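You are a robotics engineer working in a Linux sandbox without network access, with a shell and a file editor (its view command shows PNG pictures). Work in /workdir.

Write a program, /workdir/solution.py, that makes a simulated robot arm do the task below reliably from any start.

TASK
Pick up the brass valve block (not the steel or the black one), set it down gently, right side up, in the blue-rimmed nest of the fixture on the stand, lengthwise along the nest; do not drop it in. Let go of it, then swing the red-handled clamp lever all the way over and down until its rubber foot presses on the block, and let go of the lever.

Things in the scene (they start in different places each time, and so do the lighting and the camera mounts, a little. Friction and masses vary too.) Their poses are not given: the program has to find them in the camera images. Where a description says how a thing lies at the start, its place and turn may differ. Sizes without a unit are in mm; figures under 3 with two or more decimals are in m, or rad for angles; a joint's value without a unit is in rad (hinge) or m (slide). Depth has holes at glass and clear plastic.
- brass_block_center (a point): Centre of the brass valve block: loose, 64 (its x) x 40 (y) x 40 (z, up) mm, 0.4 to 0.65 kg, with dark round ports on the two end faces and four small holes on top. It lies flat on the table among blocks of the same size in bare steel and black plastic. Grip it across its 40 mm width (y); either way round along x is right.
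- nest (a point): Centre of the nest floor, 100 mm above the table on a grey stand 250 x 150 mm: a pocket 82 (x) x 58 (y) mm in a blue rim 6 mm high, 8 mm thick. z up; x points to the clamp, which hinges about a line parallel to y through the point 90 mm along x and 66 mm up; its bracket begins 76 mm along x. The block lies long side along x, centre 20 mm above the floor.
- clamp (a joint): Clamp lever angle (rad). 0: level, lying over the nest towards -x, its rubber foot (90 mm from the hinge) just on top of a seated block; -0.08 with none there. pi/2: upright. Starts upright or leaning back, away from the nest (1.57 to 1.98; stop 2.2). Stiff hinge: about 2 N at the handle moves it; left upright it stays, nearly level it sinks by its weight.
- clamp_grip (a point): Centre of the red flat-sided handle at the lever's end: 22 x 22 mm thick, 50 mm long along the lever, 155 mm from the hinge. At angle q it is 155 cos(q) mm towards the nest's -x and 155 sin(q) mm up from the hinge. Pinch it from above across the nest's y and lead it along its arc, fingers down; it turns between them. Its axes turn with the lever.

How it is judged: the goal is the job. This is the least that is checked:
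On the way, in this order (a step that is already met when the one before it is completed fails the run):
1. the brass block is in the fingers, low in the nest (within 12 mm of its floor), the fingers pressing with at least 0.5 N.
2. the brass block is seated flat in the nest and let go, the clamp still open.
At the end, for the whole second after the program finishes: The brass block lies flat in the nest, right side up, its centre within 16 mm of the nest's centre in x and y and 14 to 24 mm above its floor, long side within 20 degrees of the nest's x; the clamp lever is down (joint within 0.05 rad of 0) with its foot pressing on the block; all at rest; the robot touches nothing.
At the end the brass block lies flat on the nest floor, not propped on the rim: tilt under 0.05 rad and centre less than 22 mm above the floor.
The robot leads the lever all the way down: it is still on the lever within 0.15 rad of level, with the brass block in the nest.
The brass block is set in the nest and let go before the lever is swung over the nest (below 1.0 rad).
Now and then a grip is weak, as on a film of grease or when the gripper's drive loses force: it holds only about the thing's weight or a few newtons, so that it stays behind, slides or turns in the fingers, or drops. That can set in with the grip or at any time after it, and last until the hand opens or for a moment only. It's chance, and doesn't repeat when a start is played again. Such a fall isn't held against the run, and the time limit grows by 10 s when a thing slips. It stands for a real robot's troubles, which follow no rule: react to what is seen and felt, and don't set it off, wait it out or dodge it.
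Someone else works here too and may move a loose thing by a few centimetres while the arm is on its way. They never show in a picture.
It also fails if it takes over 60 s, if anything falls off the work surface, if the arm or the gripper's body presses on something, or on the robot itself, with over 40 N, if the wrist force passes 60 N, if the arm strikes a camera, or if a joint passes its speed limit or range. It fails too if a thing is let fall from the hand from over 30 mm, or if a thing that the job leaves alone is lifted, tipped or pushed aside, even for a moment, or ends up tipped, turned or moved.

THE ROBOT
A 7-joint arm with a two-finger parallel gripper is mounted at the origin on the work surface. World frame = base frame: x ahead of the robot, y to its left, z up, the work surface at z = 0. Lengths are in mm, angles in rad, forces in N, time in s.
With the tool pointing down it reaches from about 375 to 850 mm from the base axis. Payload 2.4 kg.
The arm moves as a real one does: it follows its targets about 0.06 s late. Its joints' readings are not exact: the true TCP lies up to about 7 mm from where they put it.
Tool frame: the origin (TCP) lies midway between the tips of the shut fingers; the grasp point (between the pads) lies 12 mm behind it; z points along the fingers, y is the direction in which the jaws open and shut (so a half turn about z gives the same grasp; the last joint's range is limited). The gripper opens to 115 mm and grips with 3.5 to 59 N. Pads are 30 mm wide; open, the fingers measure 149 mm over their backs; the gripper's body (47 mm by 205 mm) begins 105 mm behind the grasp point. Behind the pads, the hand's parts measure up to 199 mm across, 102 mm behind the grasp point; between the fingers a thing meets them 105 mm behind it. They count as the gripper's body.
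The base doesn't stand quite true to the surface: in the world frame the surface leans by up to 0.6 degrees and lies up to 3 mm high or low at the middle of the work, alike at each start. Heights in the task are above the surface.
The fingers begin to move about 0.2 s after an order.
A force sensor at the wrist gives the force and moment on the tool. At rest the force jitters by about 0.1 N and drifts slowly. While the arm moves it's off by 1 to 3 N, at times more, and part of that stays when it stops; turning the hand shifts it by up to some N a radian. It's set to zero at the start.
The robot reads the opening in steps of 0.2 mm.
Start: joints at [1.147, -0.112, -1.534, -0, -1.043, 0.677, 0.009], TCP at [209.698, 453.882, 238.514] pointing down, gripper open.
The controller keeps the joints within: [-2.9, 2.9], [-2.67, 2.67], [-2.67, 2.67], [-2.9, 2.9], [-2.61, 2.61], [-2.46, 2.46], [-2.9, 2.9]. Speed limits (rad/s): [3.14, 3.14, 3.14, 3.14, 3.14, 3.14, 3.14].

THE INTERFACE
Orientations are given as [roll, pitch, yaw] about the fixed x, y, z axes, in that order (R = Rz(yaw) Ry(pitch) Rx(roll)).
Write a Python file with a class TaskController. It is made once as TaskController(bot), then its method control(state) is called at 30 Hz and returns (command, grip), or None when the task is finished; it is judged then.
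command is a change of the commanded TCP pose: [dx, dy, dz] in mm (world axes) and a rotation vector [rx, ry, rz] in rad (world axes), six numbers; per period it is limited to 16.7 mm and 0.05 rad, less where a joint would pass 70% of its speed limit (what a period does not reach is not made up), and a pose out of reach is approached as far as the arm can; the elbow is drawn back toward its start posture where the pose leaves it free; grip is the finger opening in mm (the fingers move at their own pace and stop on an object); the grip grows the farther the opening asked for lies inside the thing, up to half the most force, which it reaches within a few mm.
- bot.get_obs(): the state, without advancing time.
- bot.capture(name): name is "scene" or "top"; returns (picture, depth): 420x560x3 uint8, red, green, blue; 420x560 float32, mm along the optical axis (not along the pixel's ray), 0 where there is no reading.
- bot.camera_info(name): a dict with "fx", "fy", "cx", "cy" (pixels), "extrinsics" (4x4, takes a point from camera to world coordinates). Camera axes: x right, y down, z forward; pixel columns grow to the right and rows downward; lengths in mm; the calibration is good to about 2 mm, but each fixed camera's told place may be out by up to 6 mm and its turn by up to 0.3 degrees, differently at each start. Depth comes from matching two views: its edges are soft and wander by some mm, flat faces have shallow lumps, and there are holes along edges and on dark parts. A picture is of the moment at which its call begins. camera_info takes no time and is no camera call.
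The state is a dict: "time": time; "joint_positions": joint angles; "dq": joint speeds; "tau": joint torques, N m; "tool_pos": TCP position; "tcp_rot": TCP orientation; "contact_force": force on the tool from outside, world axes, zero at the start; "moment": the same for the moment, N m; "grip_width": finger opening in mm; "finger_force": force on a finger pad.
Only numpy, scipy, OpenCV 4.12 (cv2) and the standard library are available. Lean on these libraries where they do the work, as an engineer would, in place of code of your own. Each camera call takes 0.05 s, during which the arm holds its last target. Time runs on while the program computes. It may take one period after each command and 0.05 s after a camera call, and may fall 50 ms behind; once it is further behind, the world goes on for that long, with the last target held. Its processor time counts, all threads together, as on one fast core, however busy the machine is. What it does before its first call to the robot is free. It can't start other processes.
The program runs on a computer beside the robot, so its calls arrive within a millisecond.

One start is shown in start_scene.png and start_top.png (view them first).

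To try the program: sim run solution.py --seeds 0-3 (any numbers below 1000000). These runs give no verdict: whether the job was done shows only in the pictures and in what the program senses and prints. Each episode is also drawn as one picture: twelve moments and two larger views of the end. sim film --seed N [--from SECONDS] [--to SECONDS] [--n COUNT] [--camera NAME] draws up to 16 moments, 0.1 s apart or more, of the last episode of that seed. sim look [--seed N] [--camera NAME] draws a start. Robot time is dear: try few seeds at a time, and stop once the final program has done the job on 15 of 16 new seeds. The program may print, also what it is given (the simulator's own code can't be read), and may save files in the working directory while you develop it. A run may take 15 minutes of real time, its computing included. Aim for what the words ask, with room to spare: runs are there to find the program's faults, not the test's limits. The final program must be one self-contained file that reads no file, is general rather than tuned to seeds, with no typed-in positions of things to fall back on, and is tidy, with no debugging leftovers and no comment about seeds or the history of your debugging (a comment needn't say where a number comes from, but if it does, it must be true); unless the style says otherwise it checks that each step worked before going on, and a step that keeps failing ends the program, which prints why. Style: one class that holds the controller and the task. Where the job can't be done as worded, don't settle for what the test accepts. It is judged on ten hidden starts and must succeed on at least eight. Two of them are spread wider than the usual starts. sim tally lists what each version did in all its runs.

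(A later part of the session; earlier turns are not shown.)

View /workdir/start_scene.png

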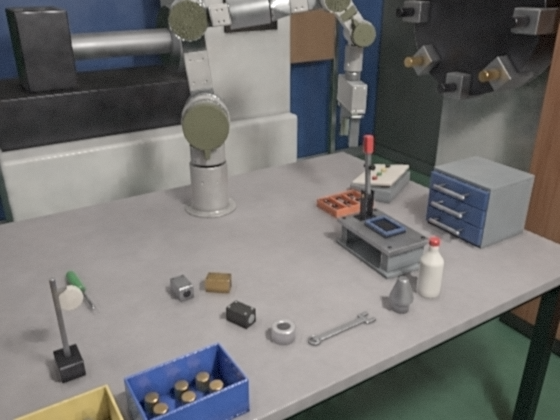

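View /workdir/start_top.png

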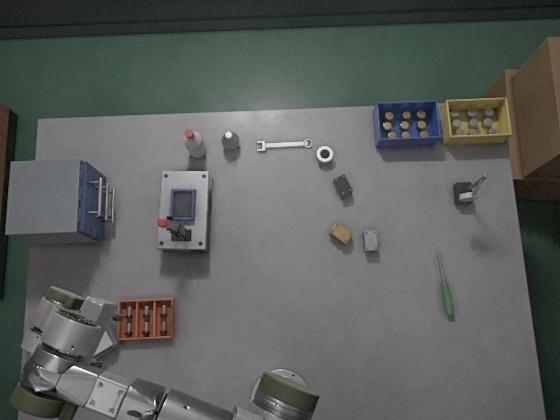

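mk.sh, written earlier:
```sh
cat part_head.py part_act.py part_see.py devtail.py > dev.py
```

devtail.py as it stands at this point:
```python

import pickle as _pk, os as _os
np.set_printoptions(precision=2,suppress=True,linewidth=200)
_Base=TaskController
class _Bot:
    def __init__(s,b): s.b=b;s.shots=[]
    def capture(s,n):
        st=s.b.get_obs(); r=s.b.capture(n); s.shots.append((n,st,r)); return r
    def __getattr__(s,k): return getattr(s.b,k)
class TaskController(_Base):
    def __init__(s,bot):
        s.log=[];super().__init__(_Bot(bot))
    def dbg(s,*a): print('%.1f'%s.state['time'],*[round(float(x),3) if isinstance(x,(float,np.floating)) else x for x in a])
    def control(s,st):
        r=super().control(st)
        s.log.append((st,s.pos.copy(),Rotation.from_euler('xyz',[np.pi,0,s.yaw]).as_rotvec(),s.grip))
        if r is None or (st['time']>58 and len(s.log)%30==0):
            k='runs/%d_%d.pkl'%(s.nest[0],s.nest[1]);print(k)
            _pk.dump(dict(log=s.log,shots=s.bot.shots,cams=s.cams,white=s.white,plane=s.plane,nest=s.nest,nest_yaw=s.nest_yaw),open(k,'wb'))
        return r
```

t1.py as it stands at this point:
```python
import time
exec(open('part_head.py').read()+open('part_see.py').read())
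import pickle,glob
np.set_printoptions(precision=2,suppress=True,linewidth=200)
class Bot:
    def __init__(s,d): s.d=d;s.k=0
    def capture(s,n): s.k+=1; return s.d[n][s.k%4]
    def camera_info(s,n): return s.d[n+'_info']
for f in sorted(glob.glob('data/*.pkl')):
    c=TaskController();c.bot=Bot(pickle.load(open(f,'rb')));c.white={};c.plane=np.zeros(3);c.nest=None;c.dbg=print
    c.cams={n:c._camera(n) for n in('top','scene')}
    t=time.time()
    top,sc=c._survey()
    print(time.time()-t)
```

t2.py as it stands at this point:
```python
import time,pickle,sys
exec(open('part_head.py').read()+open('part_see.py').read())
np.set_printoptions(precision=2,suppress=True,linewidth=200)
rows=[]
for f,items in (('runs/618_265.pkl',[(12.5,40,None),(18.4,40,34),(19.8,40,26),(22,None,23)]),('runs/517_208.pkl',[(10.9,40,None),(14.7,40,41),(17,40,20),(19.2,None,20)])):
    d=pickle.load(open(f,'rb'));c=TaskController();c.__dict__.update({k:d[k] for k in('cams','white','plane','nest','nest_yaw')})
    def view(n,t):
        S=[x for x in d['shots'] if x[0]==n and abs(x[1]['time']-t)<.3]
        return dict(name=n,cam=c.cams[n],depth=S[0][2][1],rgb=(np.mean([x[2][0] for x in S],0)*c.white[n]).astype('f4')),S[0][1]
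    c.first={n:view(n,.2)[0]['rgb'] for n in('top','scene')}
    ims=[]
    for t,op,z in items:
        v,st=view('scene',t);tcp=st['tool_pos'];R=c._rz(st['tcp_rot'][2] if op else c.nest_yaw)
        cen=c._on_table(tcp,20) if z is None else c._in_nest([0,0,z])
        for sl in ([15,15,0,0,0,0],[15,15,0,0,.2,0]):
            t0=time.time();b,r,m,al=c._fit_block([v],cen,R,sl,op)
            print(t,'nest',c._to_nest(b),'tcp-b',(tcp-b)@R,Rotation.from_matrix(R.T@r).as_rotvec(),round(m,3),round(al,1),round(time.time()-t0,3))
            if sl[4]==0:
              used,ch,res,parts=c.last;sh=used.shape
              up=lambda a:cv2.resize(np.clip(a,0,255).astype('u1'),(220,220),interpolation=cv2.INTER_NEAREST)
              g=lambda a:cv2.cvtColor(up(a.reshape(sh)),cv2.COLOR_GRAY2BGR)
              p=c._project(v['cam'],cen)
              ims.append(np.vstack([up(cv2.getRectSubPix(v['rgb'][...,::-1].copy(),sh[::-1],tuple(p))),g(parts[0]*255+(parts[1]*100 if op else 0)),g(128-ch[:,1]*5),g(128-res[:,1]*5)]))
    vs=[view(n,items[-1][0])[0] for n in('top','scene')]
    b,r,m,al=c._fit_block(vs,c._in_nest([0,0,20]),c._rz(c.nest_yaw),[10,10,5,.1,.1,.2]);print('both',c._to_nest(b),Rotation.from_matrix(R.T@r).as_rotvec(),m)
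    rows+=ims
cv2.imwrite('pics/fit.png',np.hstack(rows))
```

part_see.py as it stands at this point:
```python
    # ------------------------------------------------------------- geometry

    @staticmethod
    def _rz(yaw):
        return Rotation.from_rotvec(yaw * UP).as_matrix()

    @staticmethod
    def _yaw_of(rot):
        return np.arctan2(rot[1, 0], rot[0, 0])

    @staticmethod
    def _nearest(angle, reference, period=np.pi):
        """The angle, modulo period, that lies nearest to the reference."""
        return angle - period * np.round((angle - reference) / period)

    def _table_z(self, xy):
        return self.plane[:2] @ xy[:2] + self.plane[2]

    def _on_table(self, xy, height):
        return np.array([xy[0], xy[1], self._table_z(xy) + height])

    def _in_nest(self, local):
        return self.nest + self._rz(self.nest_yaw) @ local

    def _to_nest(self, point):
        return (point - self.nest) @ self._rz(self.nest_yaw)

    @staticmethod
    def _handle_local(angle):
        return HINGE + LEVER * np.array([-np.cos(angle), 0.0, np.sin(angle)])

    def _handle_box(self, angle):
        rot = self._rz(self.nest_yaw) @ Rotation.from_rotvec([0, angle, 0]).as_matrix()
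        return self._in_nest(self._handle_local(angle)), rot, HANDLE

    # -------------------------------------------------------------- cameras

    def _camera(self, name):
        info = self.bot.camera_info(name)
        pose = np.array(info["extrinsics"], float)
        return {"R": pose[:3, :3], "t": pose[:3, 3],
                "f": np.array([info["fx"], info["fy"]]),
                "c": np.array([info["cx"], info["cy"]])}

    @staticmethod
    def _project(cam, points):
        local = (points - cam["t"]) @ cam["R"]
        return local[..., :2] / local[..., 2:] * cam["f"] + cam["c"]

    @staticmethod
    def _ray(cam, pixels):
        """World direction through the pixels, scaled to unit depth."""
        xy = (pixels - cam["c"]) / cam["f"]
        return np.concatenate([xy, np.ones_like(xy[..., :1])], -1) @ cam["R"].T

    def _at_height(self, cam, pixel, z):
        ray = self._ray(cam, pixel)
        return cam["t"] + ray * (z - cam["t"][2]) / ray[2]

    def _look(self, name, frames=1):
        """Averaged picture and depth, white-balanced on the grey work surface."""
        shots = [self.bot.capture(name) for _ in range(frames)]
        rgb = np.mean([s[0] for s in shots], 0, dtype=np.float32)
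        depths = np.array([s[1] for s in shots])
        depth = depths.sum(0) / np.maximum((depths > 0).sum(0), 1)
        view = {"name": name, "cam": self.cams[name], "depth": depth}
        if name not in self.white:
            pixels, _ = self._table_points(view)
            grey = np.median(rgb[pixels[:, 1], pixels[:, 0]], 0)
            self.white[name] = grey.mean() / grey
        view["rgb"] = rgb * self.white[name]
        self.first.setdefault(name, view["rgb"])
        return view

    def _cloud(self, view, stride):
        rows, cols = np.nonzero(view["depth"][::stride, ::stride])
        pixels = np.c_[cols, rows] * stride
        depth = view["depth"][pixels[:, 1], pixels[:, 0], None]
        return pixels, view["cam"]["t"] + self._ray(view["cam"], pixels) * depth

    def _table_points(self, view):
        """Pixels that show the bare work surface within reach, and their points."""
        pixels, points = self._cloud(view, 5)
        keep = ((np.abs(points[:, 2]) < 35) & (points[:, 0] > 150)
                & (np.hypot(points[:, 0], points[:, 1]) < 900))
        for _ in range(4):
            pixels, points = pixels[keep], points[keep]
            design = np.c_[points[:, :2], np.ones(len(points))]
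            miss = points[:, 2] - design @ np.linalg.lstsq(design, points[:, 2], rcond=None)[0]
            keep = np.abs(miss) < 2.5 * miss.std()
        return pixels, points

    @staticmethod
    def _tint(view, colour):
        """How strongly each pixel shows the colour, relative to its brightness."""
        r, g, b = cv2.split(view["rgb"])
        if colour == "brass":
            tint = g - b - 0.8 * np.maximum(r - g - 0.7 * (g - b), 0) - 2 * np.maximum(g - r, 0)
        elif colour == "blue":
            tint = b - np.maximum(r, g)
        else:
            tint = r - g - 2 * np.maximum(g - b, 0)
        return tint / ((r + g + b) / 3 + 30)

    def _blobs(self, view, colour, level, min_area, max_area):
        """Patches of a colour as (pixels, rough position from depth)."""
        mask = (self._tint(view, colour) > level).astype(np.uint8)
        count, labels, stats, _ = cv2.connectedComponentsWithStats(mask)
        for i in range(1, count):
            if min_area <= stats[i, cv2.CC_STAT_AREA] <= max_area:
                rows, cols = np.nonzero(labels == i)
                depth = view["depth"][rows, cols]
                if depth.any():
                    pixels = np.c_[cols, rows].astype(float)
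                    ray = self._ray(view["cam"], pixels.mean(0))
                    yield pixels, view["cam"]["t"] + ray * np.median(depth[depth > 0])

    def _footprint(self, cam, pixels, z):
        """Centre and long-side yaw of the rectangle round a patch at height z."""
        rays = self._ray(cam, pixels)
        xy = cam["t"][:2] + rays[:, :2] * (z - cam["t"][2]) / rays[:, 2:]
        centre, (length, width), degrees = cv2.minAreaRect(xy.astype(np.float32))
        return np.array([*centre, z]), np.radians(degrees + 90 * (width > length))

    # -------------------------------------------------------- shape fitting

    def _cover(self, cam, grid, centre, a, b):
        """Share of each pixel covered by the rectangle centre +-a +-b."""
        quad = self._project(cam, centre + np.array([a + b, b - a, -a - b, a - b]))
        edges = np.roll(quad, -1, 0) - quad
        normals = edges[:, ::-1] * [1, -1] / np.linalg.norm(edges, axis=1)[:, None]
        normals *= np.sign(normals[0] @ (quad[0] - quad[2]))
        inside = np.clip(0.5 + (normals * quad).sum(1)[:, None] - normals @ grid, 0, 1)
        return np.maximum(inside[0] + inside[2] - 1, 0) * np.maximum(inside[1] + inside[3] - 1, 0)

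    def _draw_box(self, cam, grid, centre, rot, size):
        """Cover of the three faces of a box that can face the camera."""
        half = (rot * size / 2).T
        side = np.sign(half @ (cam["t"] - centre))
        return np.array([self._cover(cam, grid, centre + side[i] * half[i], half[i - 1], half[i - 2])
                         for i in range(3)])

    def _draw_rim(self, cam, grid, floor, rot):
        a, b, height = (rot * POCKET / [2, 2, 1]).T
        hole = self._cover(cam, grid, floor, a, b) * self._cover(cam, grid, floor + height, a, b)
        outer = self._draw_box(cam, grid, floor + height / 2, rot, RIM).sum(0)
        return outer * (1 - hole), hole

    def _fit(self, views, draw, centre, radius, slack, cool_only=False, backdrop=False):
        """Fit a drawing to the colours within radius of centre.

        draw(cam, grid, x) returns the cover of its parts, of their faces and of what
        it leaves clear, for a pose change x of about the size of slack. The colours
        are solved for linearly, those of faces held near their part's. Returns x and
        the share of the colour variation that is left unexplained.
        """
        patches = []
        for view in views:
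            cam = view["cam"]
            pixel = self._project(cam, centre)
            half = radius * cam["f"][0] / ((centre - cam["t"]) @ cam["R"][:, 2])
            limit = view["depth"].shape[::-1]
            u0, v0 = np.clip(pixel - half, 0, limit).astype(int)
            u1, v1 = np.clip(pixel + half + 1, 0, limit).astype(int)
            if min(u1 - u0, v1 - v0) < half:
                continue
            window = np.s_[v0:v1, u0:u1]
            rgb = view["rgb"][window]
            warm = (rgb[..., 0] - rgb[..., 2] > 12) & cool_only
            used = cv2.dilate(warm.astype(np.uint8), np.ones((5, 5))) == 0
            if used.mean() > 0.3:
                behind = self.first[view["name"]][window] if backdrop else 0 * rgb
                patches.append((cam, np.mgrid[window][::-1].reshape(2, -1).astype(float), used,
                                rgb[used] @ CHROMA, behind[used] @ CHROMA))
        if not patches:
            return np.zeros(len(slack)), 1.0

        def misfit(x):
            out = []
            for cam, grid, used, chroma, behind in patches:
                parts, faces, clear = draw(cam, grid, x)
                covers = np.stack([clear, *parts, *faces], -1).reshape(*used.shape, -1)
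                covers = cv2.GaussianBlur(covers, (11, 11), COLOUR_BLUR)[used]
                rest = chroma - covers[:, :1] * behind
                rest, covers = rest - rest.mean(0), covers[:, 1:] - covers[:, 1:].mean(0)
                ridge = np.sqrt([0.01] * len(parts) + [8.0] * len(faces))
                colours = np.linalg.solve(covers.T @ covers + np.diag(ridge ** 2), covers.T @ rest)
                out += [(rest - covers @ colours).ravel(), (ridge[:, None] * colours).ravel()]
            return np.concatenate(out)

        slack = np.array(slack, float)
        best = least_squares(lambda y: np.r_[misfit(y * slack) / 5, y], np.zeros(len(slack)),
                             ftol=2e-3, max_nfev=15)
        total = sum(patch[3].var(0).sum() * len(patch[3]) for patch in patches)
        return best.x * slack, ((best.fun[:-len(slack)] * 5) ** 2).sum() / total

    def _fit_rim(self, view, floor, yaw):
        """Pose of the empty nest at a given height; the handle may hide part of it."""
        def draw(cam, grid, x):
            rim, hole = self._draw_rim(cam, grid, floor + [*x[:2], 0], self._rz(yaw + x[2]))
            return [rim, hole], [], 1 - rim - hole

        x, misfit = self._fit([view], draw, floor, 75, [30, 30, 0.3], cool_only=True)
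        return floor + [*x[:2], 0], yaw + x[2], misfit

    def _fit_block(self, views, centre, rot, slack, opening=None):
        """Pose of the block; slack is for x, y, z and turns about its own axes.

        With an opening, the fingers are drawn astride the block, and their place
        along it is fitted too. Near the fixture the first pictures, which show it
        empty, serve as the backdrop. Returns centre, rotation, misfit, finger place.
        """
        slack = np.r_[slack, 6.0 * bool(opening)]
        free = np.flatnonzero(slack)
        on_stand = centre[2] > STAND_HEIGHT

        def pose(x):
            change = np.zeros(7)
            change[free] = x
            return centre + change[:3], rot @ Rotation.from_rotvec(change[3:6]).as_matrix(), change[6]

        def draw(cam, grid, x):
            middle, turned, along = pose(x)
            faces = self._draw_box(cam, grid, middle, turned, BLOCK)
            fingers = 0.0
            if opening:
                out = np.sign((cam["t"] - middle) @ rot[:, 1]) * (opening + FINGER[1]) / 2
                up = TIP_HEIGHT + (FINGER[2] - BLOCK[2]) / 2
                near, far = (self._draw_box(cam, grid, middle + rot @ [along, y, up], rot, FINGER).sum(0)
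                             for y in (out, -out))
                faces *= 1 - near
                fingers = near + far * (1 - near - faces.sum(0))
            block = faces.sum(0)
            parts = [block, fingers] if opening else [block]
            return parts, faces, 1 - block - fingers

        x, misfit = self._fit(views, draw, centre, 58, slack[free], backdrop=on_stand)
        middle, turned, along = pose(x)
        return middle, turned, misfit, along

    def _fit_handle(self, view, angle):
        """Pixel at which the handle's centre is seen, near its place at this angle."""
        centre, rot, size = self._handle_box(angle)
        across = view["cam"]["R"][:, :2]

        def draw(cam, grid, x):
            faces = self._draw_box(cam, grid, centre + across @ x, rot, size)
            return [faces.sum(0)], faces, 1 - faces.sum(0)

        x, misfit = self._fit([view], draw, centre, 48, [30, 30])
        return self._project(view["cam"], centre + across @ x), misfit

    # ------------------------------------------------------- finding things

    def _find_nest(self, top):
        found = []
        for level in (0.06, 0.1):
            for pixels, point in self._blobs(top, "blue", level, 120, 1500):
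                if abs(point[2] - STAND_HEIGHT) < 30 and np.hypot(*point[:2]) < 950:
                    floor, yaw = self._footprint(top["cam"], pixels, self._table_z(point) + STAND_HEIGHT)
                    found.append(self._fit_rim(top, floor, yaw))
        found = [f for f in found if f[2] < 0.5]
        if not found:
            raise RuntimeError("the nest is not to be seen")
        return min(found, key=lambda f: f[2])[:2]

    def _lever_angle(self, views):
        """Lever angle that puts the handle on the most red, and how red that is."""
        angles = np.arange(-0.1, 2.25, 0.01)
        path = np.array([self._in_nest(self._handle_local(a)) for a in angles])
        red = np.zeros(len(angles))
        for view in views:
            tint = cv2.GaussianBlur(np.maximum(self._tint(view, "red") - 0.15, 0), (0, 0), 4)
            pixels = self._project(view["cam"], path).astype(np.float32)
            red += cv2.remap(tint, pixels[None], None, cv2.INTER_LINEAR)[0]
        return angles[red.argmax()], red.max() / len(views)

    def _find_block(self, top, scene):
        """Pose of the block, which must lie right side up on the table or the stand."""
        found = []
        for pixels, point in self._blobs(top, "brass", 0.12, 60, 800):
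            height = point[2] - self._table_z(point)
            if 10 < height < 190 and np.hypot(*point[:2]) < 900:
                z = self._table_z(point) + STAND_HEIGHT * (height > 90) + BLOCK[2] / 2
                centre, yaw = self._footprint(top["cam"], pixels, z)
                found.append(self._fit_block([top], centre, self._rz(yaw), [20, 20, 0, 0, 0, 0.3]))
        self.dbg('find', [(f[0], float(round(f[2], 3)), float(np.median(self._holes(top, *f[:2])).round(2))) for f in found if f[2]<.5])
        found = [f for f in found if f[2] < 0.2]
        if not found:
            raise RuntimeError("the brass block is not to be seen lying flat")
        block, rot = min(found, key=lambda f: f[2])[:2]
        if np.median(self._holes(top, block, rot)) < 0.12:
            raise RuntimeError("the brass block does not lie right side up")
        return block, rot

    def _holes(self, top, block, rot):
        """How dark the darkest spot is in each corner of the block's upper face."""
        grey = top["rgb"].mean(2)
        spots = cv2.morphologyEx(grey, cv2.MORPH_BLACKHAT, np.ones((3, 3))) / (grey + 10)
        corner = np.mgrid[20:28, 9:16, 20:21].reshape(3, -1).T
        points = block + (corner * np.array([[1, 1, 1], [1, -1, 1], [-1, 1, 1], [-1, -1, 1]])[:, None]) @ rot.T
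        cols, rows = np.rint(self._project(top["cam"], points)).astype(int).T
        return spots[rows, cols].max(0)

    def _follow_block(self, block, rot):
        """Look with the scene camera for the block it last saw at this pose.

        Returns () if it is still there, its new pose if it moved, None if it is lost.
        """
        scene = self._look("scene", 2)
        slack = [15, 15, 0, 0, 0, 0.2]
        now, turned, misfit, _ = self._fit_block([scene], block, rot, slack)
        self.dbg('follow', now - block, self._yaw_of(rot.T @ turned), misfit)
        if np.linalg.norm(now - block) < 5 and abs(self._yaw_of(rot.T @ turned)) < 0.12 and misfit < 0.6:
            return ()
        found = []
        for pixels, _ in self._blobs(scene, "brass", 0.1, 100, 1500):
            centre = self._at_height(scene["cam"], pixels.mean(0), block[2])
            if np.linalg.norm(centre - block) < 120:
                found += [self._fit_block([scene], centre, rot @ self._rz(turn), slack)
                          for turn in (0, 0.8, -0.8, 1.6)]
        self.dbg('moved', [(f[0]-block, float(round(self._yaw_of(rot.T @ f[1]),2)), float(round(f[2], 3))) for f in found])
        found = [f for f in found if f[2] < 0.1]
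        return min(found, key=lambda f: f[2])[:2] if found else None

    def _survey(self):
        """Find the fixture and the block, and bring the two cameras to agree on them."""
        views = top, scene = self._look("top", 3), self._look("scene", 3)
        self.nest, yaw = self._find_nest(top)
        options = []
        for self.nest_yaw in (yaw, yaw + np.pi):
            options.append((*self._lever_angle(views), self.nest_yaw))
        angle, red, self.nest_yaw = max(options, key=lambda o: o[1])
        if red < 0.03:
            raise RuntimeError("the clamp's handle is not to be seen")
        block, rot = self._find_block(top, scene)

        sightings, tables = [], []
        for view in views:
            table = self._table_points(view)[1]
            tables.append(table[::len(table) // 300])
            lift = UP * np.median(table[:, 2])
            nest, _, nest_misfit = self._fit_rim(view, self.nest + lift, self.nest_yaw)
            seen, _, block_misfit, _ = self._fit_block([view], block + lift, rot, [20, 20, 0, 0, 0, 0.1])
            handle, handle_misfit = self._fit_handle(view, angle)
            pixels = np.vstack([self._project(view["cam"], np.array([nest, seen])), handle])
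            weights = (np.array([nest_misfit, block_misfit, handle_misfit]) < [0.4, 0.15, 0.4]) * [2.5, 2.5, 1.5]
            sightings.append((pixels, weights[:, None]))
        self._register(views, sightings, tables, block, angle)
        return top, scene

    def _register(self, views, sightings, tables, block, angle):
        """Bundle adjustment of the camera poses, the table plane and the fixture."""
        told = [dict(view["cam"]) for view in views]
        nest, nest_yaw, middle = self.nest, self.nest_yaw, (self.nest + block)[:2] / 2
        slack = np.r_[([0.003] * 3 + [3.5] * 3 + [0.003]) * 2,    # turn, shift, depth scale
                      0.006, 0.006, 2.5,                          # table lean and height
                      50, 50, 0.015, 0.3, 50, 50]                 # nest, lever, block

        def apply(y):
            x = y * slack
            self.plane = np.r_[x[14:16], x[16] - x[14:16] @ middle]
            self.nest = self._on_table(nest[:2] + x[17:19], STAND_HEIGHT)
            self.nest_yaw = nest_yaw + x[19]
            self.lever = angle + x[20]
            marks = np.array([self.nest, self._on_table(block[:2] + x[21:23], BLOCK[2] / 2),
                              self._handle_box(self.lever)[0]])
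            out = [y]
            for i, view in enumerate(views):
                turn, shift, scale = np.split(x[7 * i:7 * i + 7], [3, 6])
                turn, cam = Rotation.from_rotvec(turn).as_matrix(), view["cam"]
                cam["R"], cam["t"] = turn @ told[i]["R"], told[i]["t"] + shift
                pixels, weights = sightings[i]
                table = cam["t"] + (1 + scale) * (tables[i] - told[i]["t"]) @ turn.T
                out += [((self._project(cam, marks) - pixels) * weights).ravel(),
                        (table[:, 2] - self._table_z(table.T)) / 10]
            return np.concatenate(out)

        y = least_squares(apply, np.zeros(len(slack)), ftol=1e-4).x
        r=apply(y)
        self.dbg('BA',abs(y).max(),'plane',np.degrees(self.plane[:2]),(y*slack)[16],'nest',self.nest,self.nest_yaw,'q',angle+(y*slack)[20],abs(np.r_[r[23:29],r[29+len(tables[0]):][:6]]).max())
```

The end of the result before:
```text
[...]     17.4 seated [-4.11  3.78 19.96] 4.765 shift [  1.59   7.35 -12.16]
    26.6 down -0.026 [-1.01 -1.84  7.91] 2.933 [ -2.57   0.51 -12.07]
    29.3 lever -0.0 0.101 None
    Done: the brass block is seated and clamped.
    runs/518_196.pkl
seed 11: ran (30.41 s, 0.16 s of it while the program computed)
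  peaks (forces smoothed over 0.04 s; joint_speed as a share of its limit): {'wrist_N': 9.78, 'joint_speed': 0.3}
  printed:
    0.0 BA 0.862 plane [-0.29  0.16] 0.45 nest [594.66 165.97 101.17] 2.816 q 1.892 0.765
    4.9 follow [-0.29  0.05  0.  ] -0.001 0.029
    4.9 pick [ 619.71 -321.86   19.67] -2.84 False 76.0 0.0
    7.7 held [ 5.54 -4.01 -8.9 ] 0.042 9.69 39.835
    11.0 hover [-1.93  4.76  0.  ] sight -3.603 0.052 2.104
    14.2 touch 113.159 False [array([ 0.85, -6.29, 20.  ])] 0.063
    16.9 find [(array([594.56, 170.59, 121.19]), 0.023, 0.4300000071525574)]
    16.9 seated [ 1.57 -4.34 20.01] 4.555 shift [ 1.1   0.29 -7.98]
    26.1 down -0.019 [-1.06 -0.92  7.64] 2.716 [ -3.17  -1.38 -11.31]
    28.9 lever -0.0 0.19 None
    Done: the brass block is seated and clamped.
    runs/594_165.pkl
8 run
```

```bash
cd /workdir; rm runs/599_127.pkl; python3 - <<'E'
s=open('devtail.py').read()
s=s.replace("s.shots.append((n,st,r))","s.shots.append((n,st,(r[0],None)))")
s=s.replace("        r=super().control(st)\n","        r=super().control(st) if st['time']<_STOP else None\n").replace("_Base=Task","_STOP=99\n_Base=Task")
open('devtail.py','w').write(s)
E
sh mk.sh; sed -i 's/_STOP=99/_STOP=19/' dev.py; sim run dev.py --seeds 7 | grep -v -e anchor -e drawn -e '0.0 find'
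cat > t4.py <<'E'
import time,pickle,sys,glob
exec(open('part_head.py').read()+open('part_act.py').read()+open('part_see.py').read())
np.set_printoptions(precision=1,suppress=True,linewidth=200)
cases=[]
for f in sorted(glob.glob('runs/*.pkl')):
    d=pickle.load(open(f,'rb'));c=TaskController.__new__(TaskController);c.__dict__.update({k:d[k] for k in('cams','white','plane','nest','nest_yaw')});c.dbg=lambda *a:0
    G=[]
    for n,st,r in d['shots']:
        if G and G[-1][0]==n and st['time']-G[-1][1]['time']<.25: G[-1][2].append(r[0])
        else: G.append((n,st,[r[0]]))
    V=[(dict(name=n,cam=c.cams[n],depth=np.zeros((420,560)),rgb=(np.mean(I,0)*c.white[n]).astype('f4')),st) for n,st,I in G]
    c.first={v['name']:v['rgb'] for v,st in V[:2]}
    k=[i for i,(v,st) in enumerate(V) if i>2 and v['name']=='top' and V[i-1][1]['grip_width']>35 and np.linalg.norm(V[i-1][1]['tool_pos']-c.nest)<40][0]
    R=c._rz(V[k-1][1]['tcp_rot'][2])
    truth,Rt,_,_=c._fit_block([V[k][0]],c._in_nest([0,0,20]),R,[15,15,0,0,0,.2])
    h=k-1
    while V[h][1]['tool_pos'][2]<140:h-=1
    sth=V[h][1];hov=truth+sth['tool_pos']-V[k-1][1]['tool_pos']
    cases.append((f,c,R,[(V[h][0],hov,40),(V[k-1][0],truth,40),(V[k+1][0],truth,None)]))
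if __name__=='__main__':
  cols=[]
  for f,c,R,items in cases:
    col=[];out=[]
    for v,tr,op in items:
        b,r,m,al=c._fit_block([v],np.r_[c.nest[:2],tr[2]],R,[15,15,0,0,0,0],op);out+=[(b-tr)[:2]@R[:2,:2],round(float(m),2)]
        p=c._project(v['cam'],tr);im=cv2.resize(cv2.getRectSubPix(v['rgb'][...,::-1].copy(),(48,48),tuple(p)),(288,288),interpolation=cv2.INTER_CUBIC).clip(0,255).astype('u1')
        C=np.array([[x,y,z] for x in(-32,32) for y in(-20,20) for z in(-20,20)])@R.T
        for cen,colr in((tr,(0,255,0)),(b,(0,0,255))):
            for q in (c._project(v['cam'],cen+C)-p)*6+143.5: cv2.circle(im,tuple(int(x) for x in q),2,colr,-1)
        col.append(im)
    print(f,*out);cols.append(np.vstack(col[:2]))
  cols+=[cols[0]*0]*(-len(cols)%6)
  cv2.imwrite('pics/fit.png',np.vstack([np.hstack(cols[i:i+6]) for i in range(0,len(cols),6)]))
E
OMP_NUM_THREADS=1 python3 t4.py
```

View /workdir/pics/fit.png

```text
seed 7: ran (20.3 s, 0.13 s of it while the program computed)
  peaks (forces smoothed over 0.04 s; joint_speed as a share of its limit): {'wrist_N': 8.88, 'joint_speed': 0.4}
  printed:
    0.0 BA 0.793 plane [-0.06  0.27] 1.84 nest [599.36 127.44 102.73] 2.952 q 1.939 0.488
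    4.6 follow [ 0.05 -0.06  0.  ] -0.006 0.027
    4.6 pick [ 546.17 -255.37   20.97] -2.628 False 76.0 0.0
    7.4 held [-1.51 -1.2  -9.98] 0.082 -2.298 39.835
    10.2 hover [3.14 0.02 0.  ] sight 2.717 0.109 -1.221
    13.5 touch 112.426 False [array([ 7.28, -4.65, 20.  ])] 0.139
    15.7 touch 112.345 False [array([ 4.21, -1.92, 20.  ])] 0.145
    18.4 find [(array([607.98, 123.38, 122.7 ]), 0.022, 0.47999998927116394)]
    Trying again: the block is not well inside the rim
    runs/599_127.pkl
1 run
runs/516_251.pkl [-1.   0.1] 0.04 [3.  1.6] 0.13 [ 3.5 -0.8] 0.04
runs/517_208.pkl [-1.8  3.7] 0.05 [ 0.1 -1.9] 0.06 [ 2.2 -7.3] 0.04
runs/518_196.pkl [-1.1 -2.5] 0.07 [-1.2 -2.9] 0.09 [ 2.9 -2.1] 0.06
runs/532_87.pkl [ 4.5 -0.9] 0.05 [ 9.1 -1.1] 0.1 [4.2 0.5] 0.07
runs/538_110.pkl [-4.6  0.9] 0.03 [-1.1 -0.9] 0.05 [-0.7  1.3] 0.04
runs/594_165.pkl [0.2 1.7] 0.05 [-0.9 -2. ] 0.06 [0.7 0.7] 0.05
runs/599_127.pkl [1.4 1.5] 0.11 [13.4 -4.3] 0.14 [14.5 -4.7] 0.05
runs/601_242.pkl [-1.4  1.9] 0.07 [-2.4  1.4] 0.15 [ 9.3 -6.7] 0.06
runs/607_135.pkl [-1.4  0.8] 0.07 [-1.4  0.9] 0.08 [-3.1  1.9] 0.05
runs/617_122.pkl [-0.6 -0.4] 0.1 [ 5.4 -4.7] 0.14 [ 6.9 -8.2] 0.06
runs/618_265.pkl [ 2.5 -1.2] 0.06 [-2.8 -0.3] 0.08 [-2.9  2. ] 0.05
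runs/644_228.pkl [ 3.7 -3. ] 0.03 [ 3.4 -4.3] 0.09 [ 2.6 -4.2] 0.07
```

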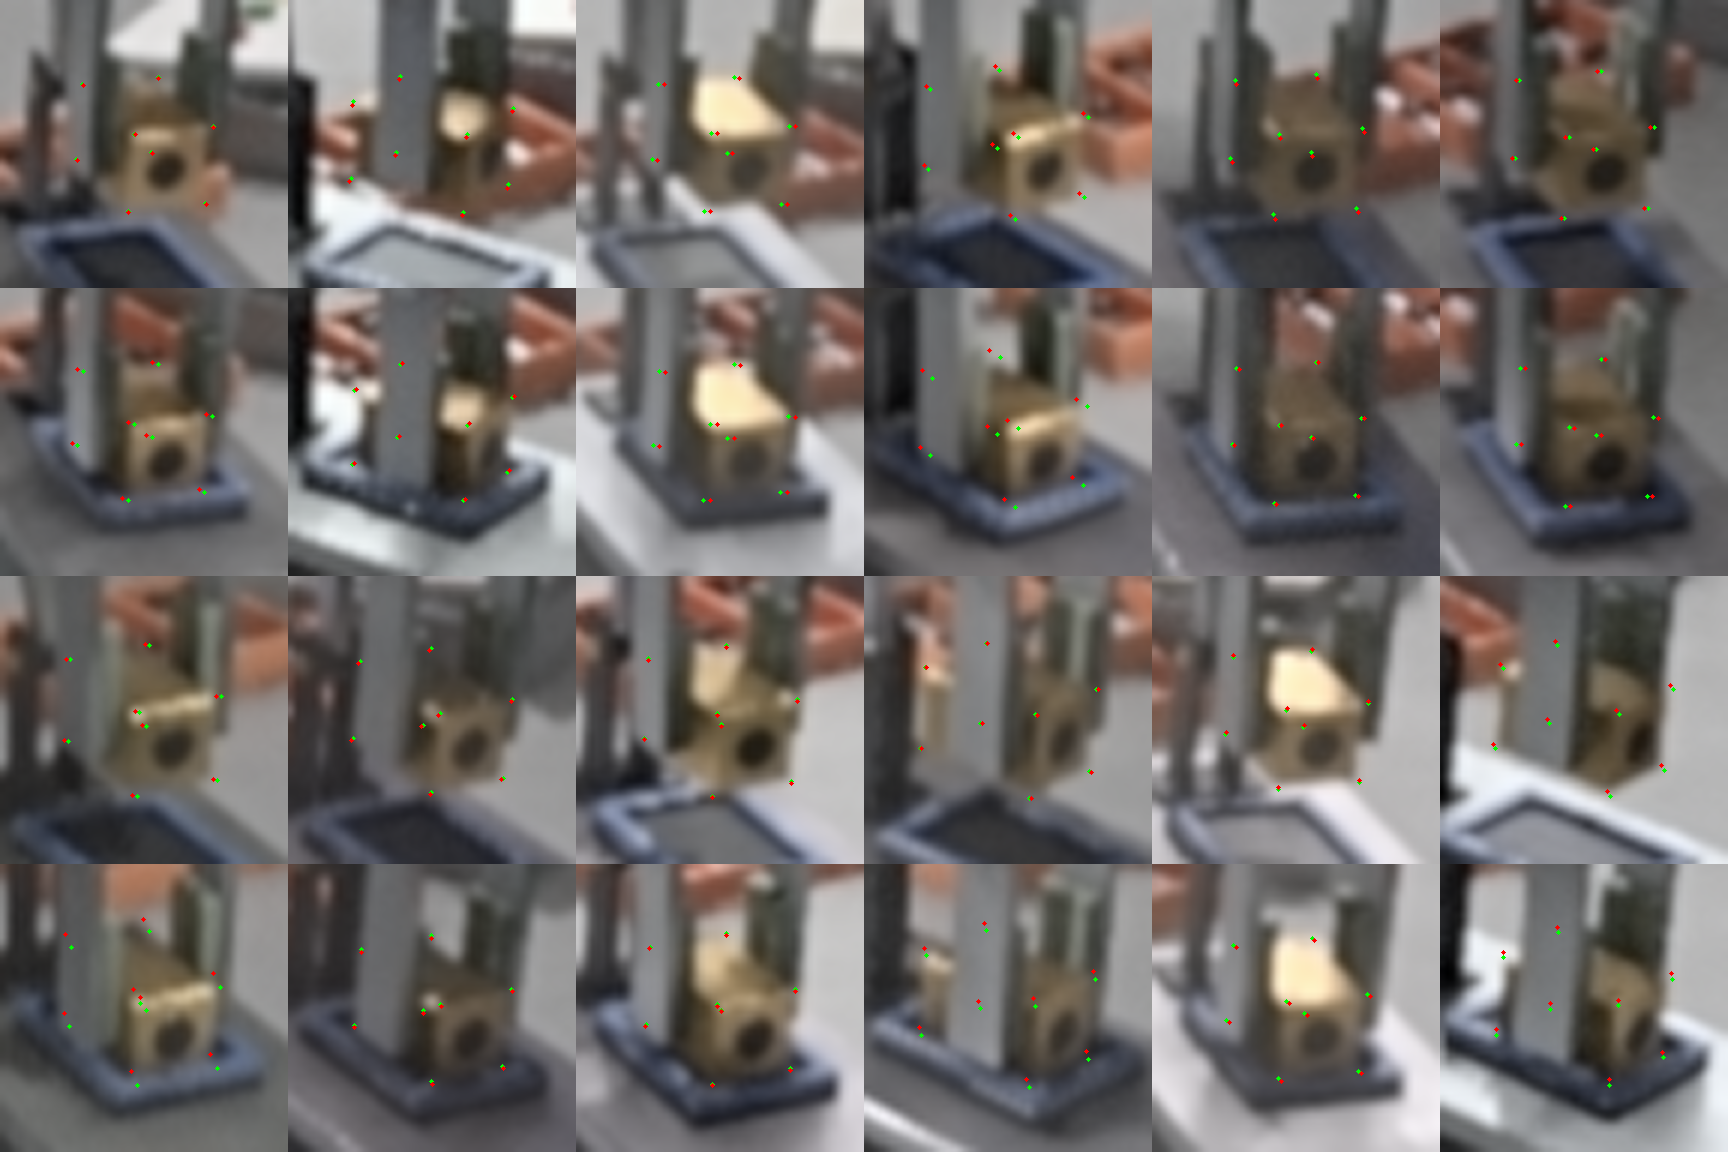

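```bash
cd /workdir; python3 - <<'E'
s=open('part_see.py').read()
s=s.replace('''            fingers = 0.0
''','''            if on_stand and sunk > 0:
                # What lies below the top of the rim shows only through the pocket's mouth.
                upper = self._draw_box(cam, grid, middle + UP * sunk / 2, turned, BLOCK - UP * sunk).sum(0)
                a, b, height = (self._rz(self.nest_yaw) * POCKET / [2, 2, 1]).T
                faces *= np.maximum(upper, self._cover(cam, grid, self.nest + height, a, b))
            fingers = 0.0
''')
s=s.replace('''        on_stand = centre[2] > STAND_HEIGHT
''','''        on_stand = centre[2] > STAND_HEIGHT
        sunk = self.nest[2] + RIM[2] + BLOCK[2] / 2 - centre[2]
''')
open('part_see.py','w').write(s)
E
OMP_NUM_THREADS=1 python3 t4.py
cp part_see.py see_a.py
python3 - <<'E'
s=open('part_see.py').read()
s=s.replace('''                rest = chroma - covers[:, :1] * behind
                rest, covers = rest - rest.mean(0), covers[:, 1:] - covers[:, 1:].mean(0)
                ridge = np.sqrt([0.01] * len(parts) + [8.0] * len(faces))
''','''                shown = covers[:, :1] * behind
                rest, covers = chroma - shown, np.c_[shown, covers[:, 1:]]
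                rest, covers = rest - rest.mean(0), covers - covers.mean(0)
                ridge = np.sqrt([3000.0] * 2 + [0.01] * len(parts) + [8.0] * len(faces))
''')
open('part_see.py','w').write(s)
E
OMP_NUM_THREADS=1 python3 t4.py
```

```text
runs/516_251.pkl [-0.8  0.6] 0.04 [-6.8  4.5] 0.11 [-2.8  2.2] 0.03
runs/517_208.pkl [-1.   3.8] 0.05 [ 1.4 -1. ] 0.06 [ 3.4 -7.5] 0.04
runs/518_196.pkl [-0.7 -2.5] 0.07 [-2.5 -3.3] 0.08 [ 2.5 -1.9] 0.05
runs/532_87.pkl [ 4.9 -0.8] 0.05 [4.  2.6] 0.11 [-4.9  7.2] 0.05
runs/538_110.pkl [-4.5  1.3] 0.03 [-7.6  0.8] 0.04 [-3.9  2.1] 0.04
runs/594_165.pkl [0.3 2.3] 0.05 [-3.8 -1.1] 0.06 [-3.3  1.8] 0.05
runs/599_127.pkl [1.8 1.6] 0.11 [0.7 0.5] 0.14 [ 9.4 -2.6] 0.05
runs/601_242.pkl [-0.9  2.3] 0.07 [-10.5   6. ] 0.14 [10.6 -6.4] 0.06
runs/607_135.pkl [-1.3  1.2] 0.07 [-3.   1.1] 0.08 [-6.4  3.5] 0.05
runs/617_122.pkl [-0.1 -0.4] 0.1 [ 6.3 -5. ] 0.14 [ 8.  -7.9] 0.06
runs/618_265.pkl [ 3.  -0.7] 0.06 [-4.1 -0.1] 0.08 [-2.9  2.4] 0.04
runs/644_228.pkl [ 4.7 -2.9] 0.03 [ 2.2 -0.9] 0.09 [-0.4  2.7] 0.05
runs/516_251.pkl [-0.3  0.3] 0.04 [-6.9  4. ] 0.11 [-2.9  2.1] 0.03
runs/517_208.pkl [-1.4  4.2] 0.05 [ 1.2 -0.8] 0.05 [ 3.1 -6.7] 0.04
runs/518_196.pkl [-0.7 -2.5] 0.07 [-2.6 -3.2] 0.08 [ 2.2 -1.5] 0.05
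runs/532_87.pkl [ 5.2 -1.7] 0.04 [13.8 -5.1] 0.09 [-5.   7.1] 0.05
runs/538_110.pkl [-3.4  0.9] 0.02 [-7.3  0.6] 0.04 [-2.6  1.7] 0.03
runs/594_165.pkl [0.4 1.9] 0.04 [-3.9 -1.5] 0.06 [-3.3  1.4] 0.05
runs/599_127.pkl [2.7 1.1] 0.1 [-1.8  1.7] 0.13 [17.6 -6.8] 0.04
runs/601_242.pkl [-0.8  1.8] 0.07 [-9.3  4.6] 0.13 [11.9 -7.6] 0.06
runs/607_135.pkl [-2.2  0.6] 0.07 [-3.2  0.3] 0.08 [-7.2  2.7] 0.05
runs/617_122.pkl [-0.1 -0.4] 0.09 [ 8.5 -7.8] 0.12 [ 10.6 -11.5] 0.05
runs/618_265.pkl [ 2.8 -1.1] 0.06 [-4.4 -0.5] 0.08 [-3.2  2. ] 0.04
runs/644_228.pkl [ 4.  -2.8] 0.03 [ 2.7 -2.2] 0.08 [-1.2  2.7] 0.05
```

```bash
cd /workdir; cp see_a.py part_see.py; python3 - <<'E'
s=open('part_see.py').read()
s=s.replace('''                patches.append((cam, np.mgrid[window][::-1].reshape(2, -1).astype(float), used,
                                rgb[used] @ CHROMA, behind[used] @ CHROMA))
''','''                shade, old_shade = ((np.minimum(im @ LUMA, CAP) + OFF) / 100 for im in (rgb, behind))
                behind = behind @ CHROMA / cv2.GaussianBlur(old_shade+1e-6, (11, 11), COLOUR_BLUR)[..., None]
                patches.append((cam, np.mgrid[window][::-1].reshape(2, -1).astype(float), used,
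                                rgb[used] @ CHROMA, behind[used], shade[..., None]))
''')
s=s.replace("used, chroma, behind in patches","used, chroma, behind, shade in patches").replace("cv2.GaussianBlur(covers, (11","cv2.GaussianBlur(covers * shade, (11").replace("[8.0] * len(faces)","[RIDGE] * len(faces)")
s=s.replace("                out += [(rest","                self.last=(used,chroma,rest - covers @ colours,parts)\n                out += [(rest")
s=s.replace("ftol=2e-3, max_nfev=15","ftol=FTOL, max_nfev=30")
open('part_see.py','w').write(s)
E
echo 'LUMA = np.array([0.299, 0.587, 0.114]); CAP=160; OFF=10; RIDGE=8.; FTOL=2e-4' > extra.py
cat > t5.py <<'E'
exec(open('extra.py').read())
src=open('t4.py').read().split("if __name__")[0];exec(src)
def ev(show=False):
    E=[];ims=[]
    for f,c,R,items in cases:
        e=[];col=[]
        for v,tr,op in items:
            b,r,m,al=c._fit_block([v],np.r_[c.nest[:2],tr[2]],R,[15,15,0,0,0,0],op);e.append(np.r_[(b-tr)[:2]@R[:2,:2],m*100])
            used,ch,res,parts=c.last;sh=used.shape
            g=lambda a:cv2.resize(np.clip(a.reshape(sh),0,255).astype('u1'),(140,140),interpolation=cv2.INTER_NEAREST)
            col+=[g(parts[0]*255),g(128-ch[:,1]*6),g(128-res[:,1]*6)]
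        E.append(np.ravel(e));ims.append(np.vstack(col))
    E=np.array(E)
    if show: print(E);cv2.imwrite('pics/fit.png',np.hstack(ims))
    return np.sqrt((E**2).mean(0))
for CAP in (100,160,255):
  for OFF in (0,40):
    for RIDGE in (8,100): print(CAP,OFF,RIDGE,ev())
exec(open('extra.py').read());ev(True)
E
OMP_NUM_THREADS=1 python3 t5.py
```

View /workdir/pics/fit.png

```text
Traceback (most recent call last):
  File "/workdir/t5.py", line 1, in <module>
    exec(open('extra.py').read())
    ~~~~^^^^^^^^^^^^^^^^^^^^^^^^^
  File "<string>", line 1, in <module>
NameError: name 'np' is not defined
```

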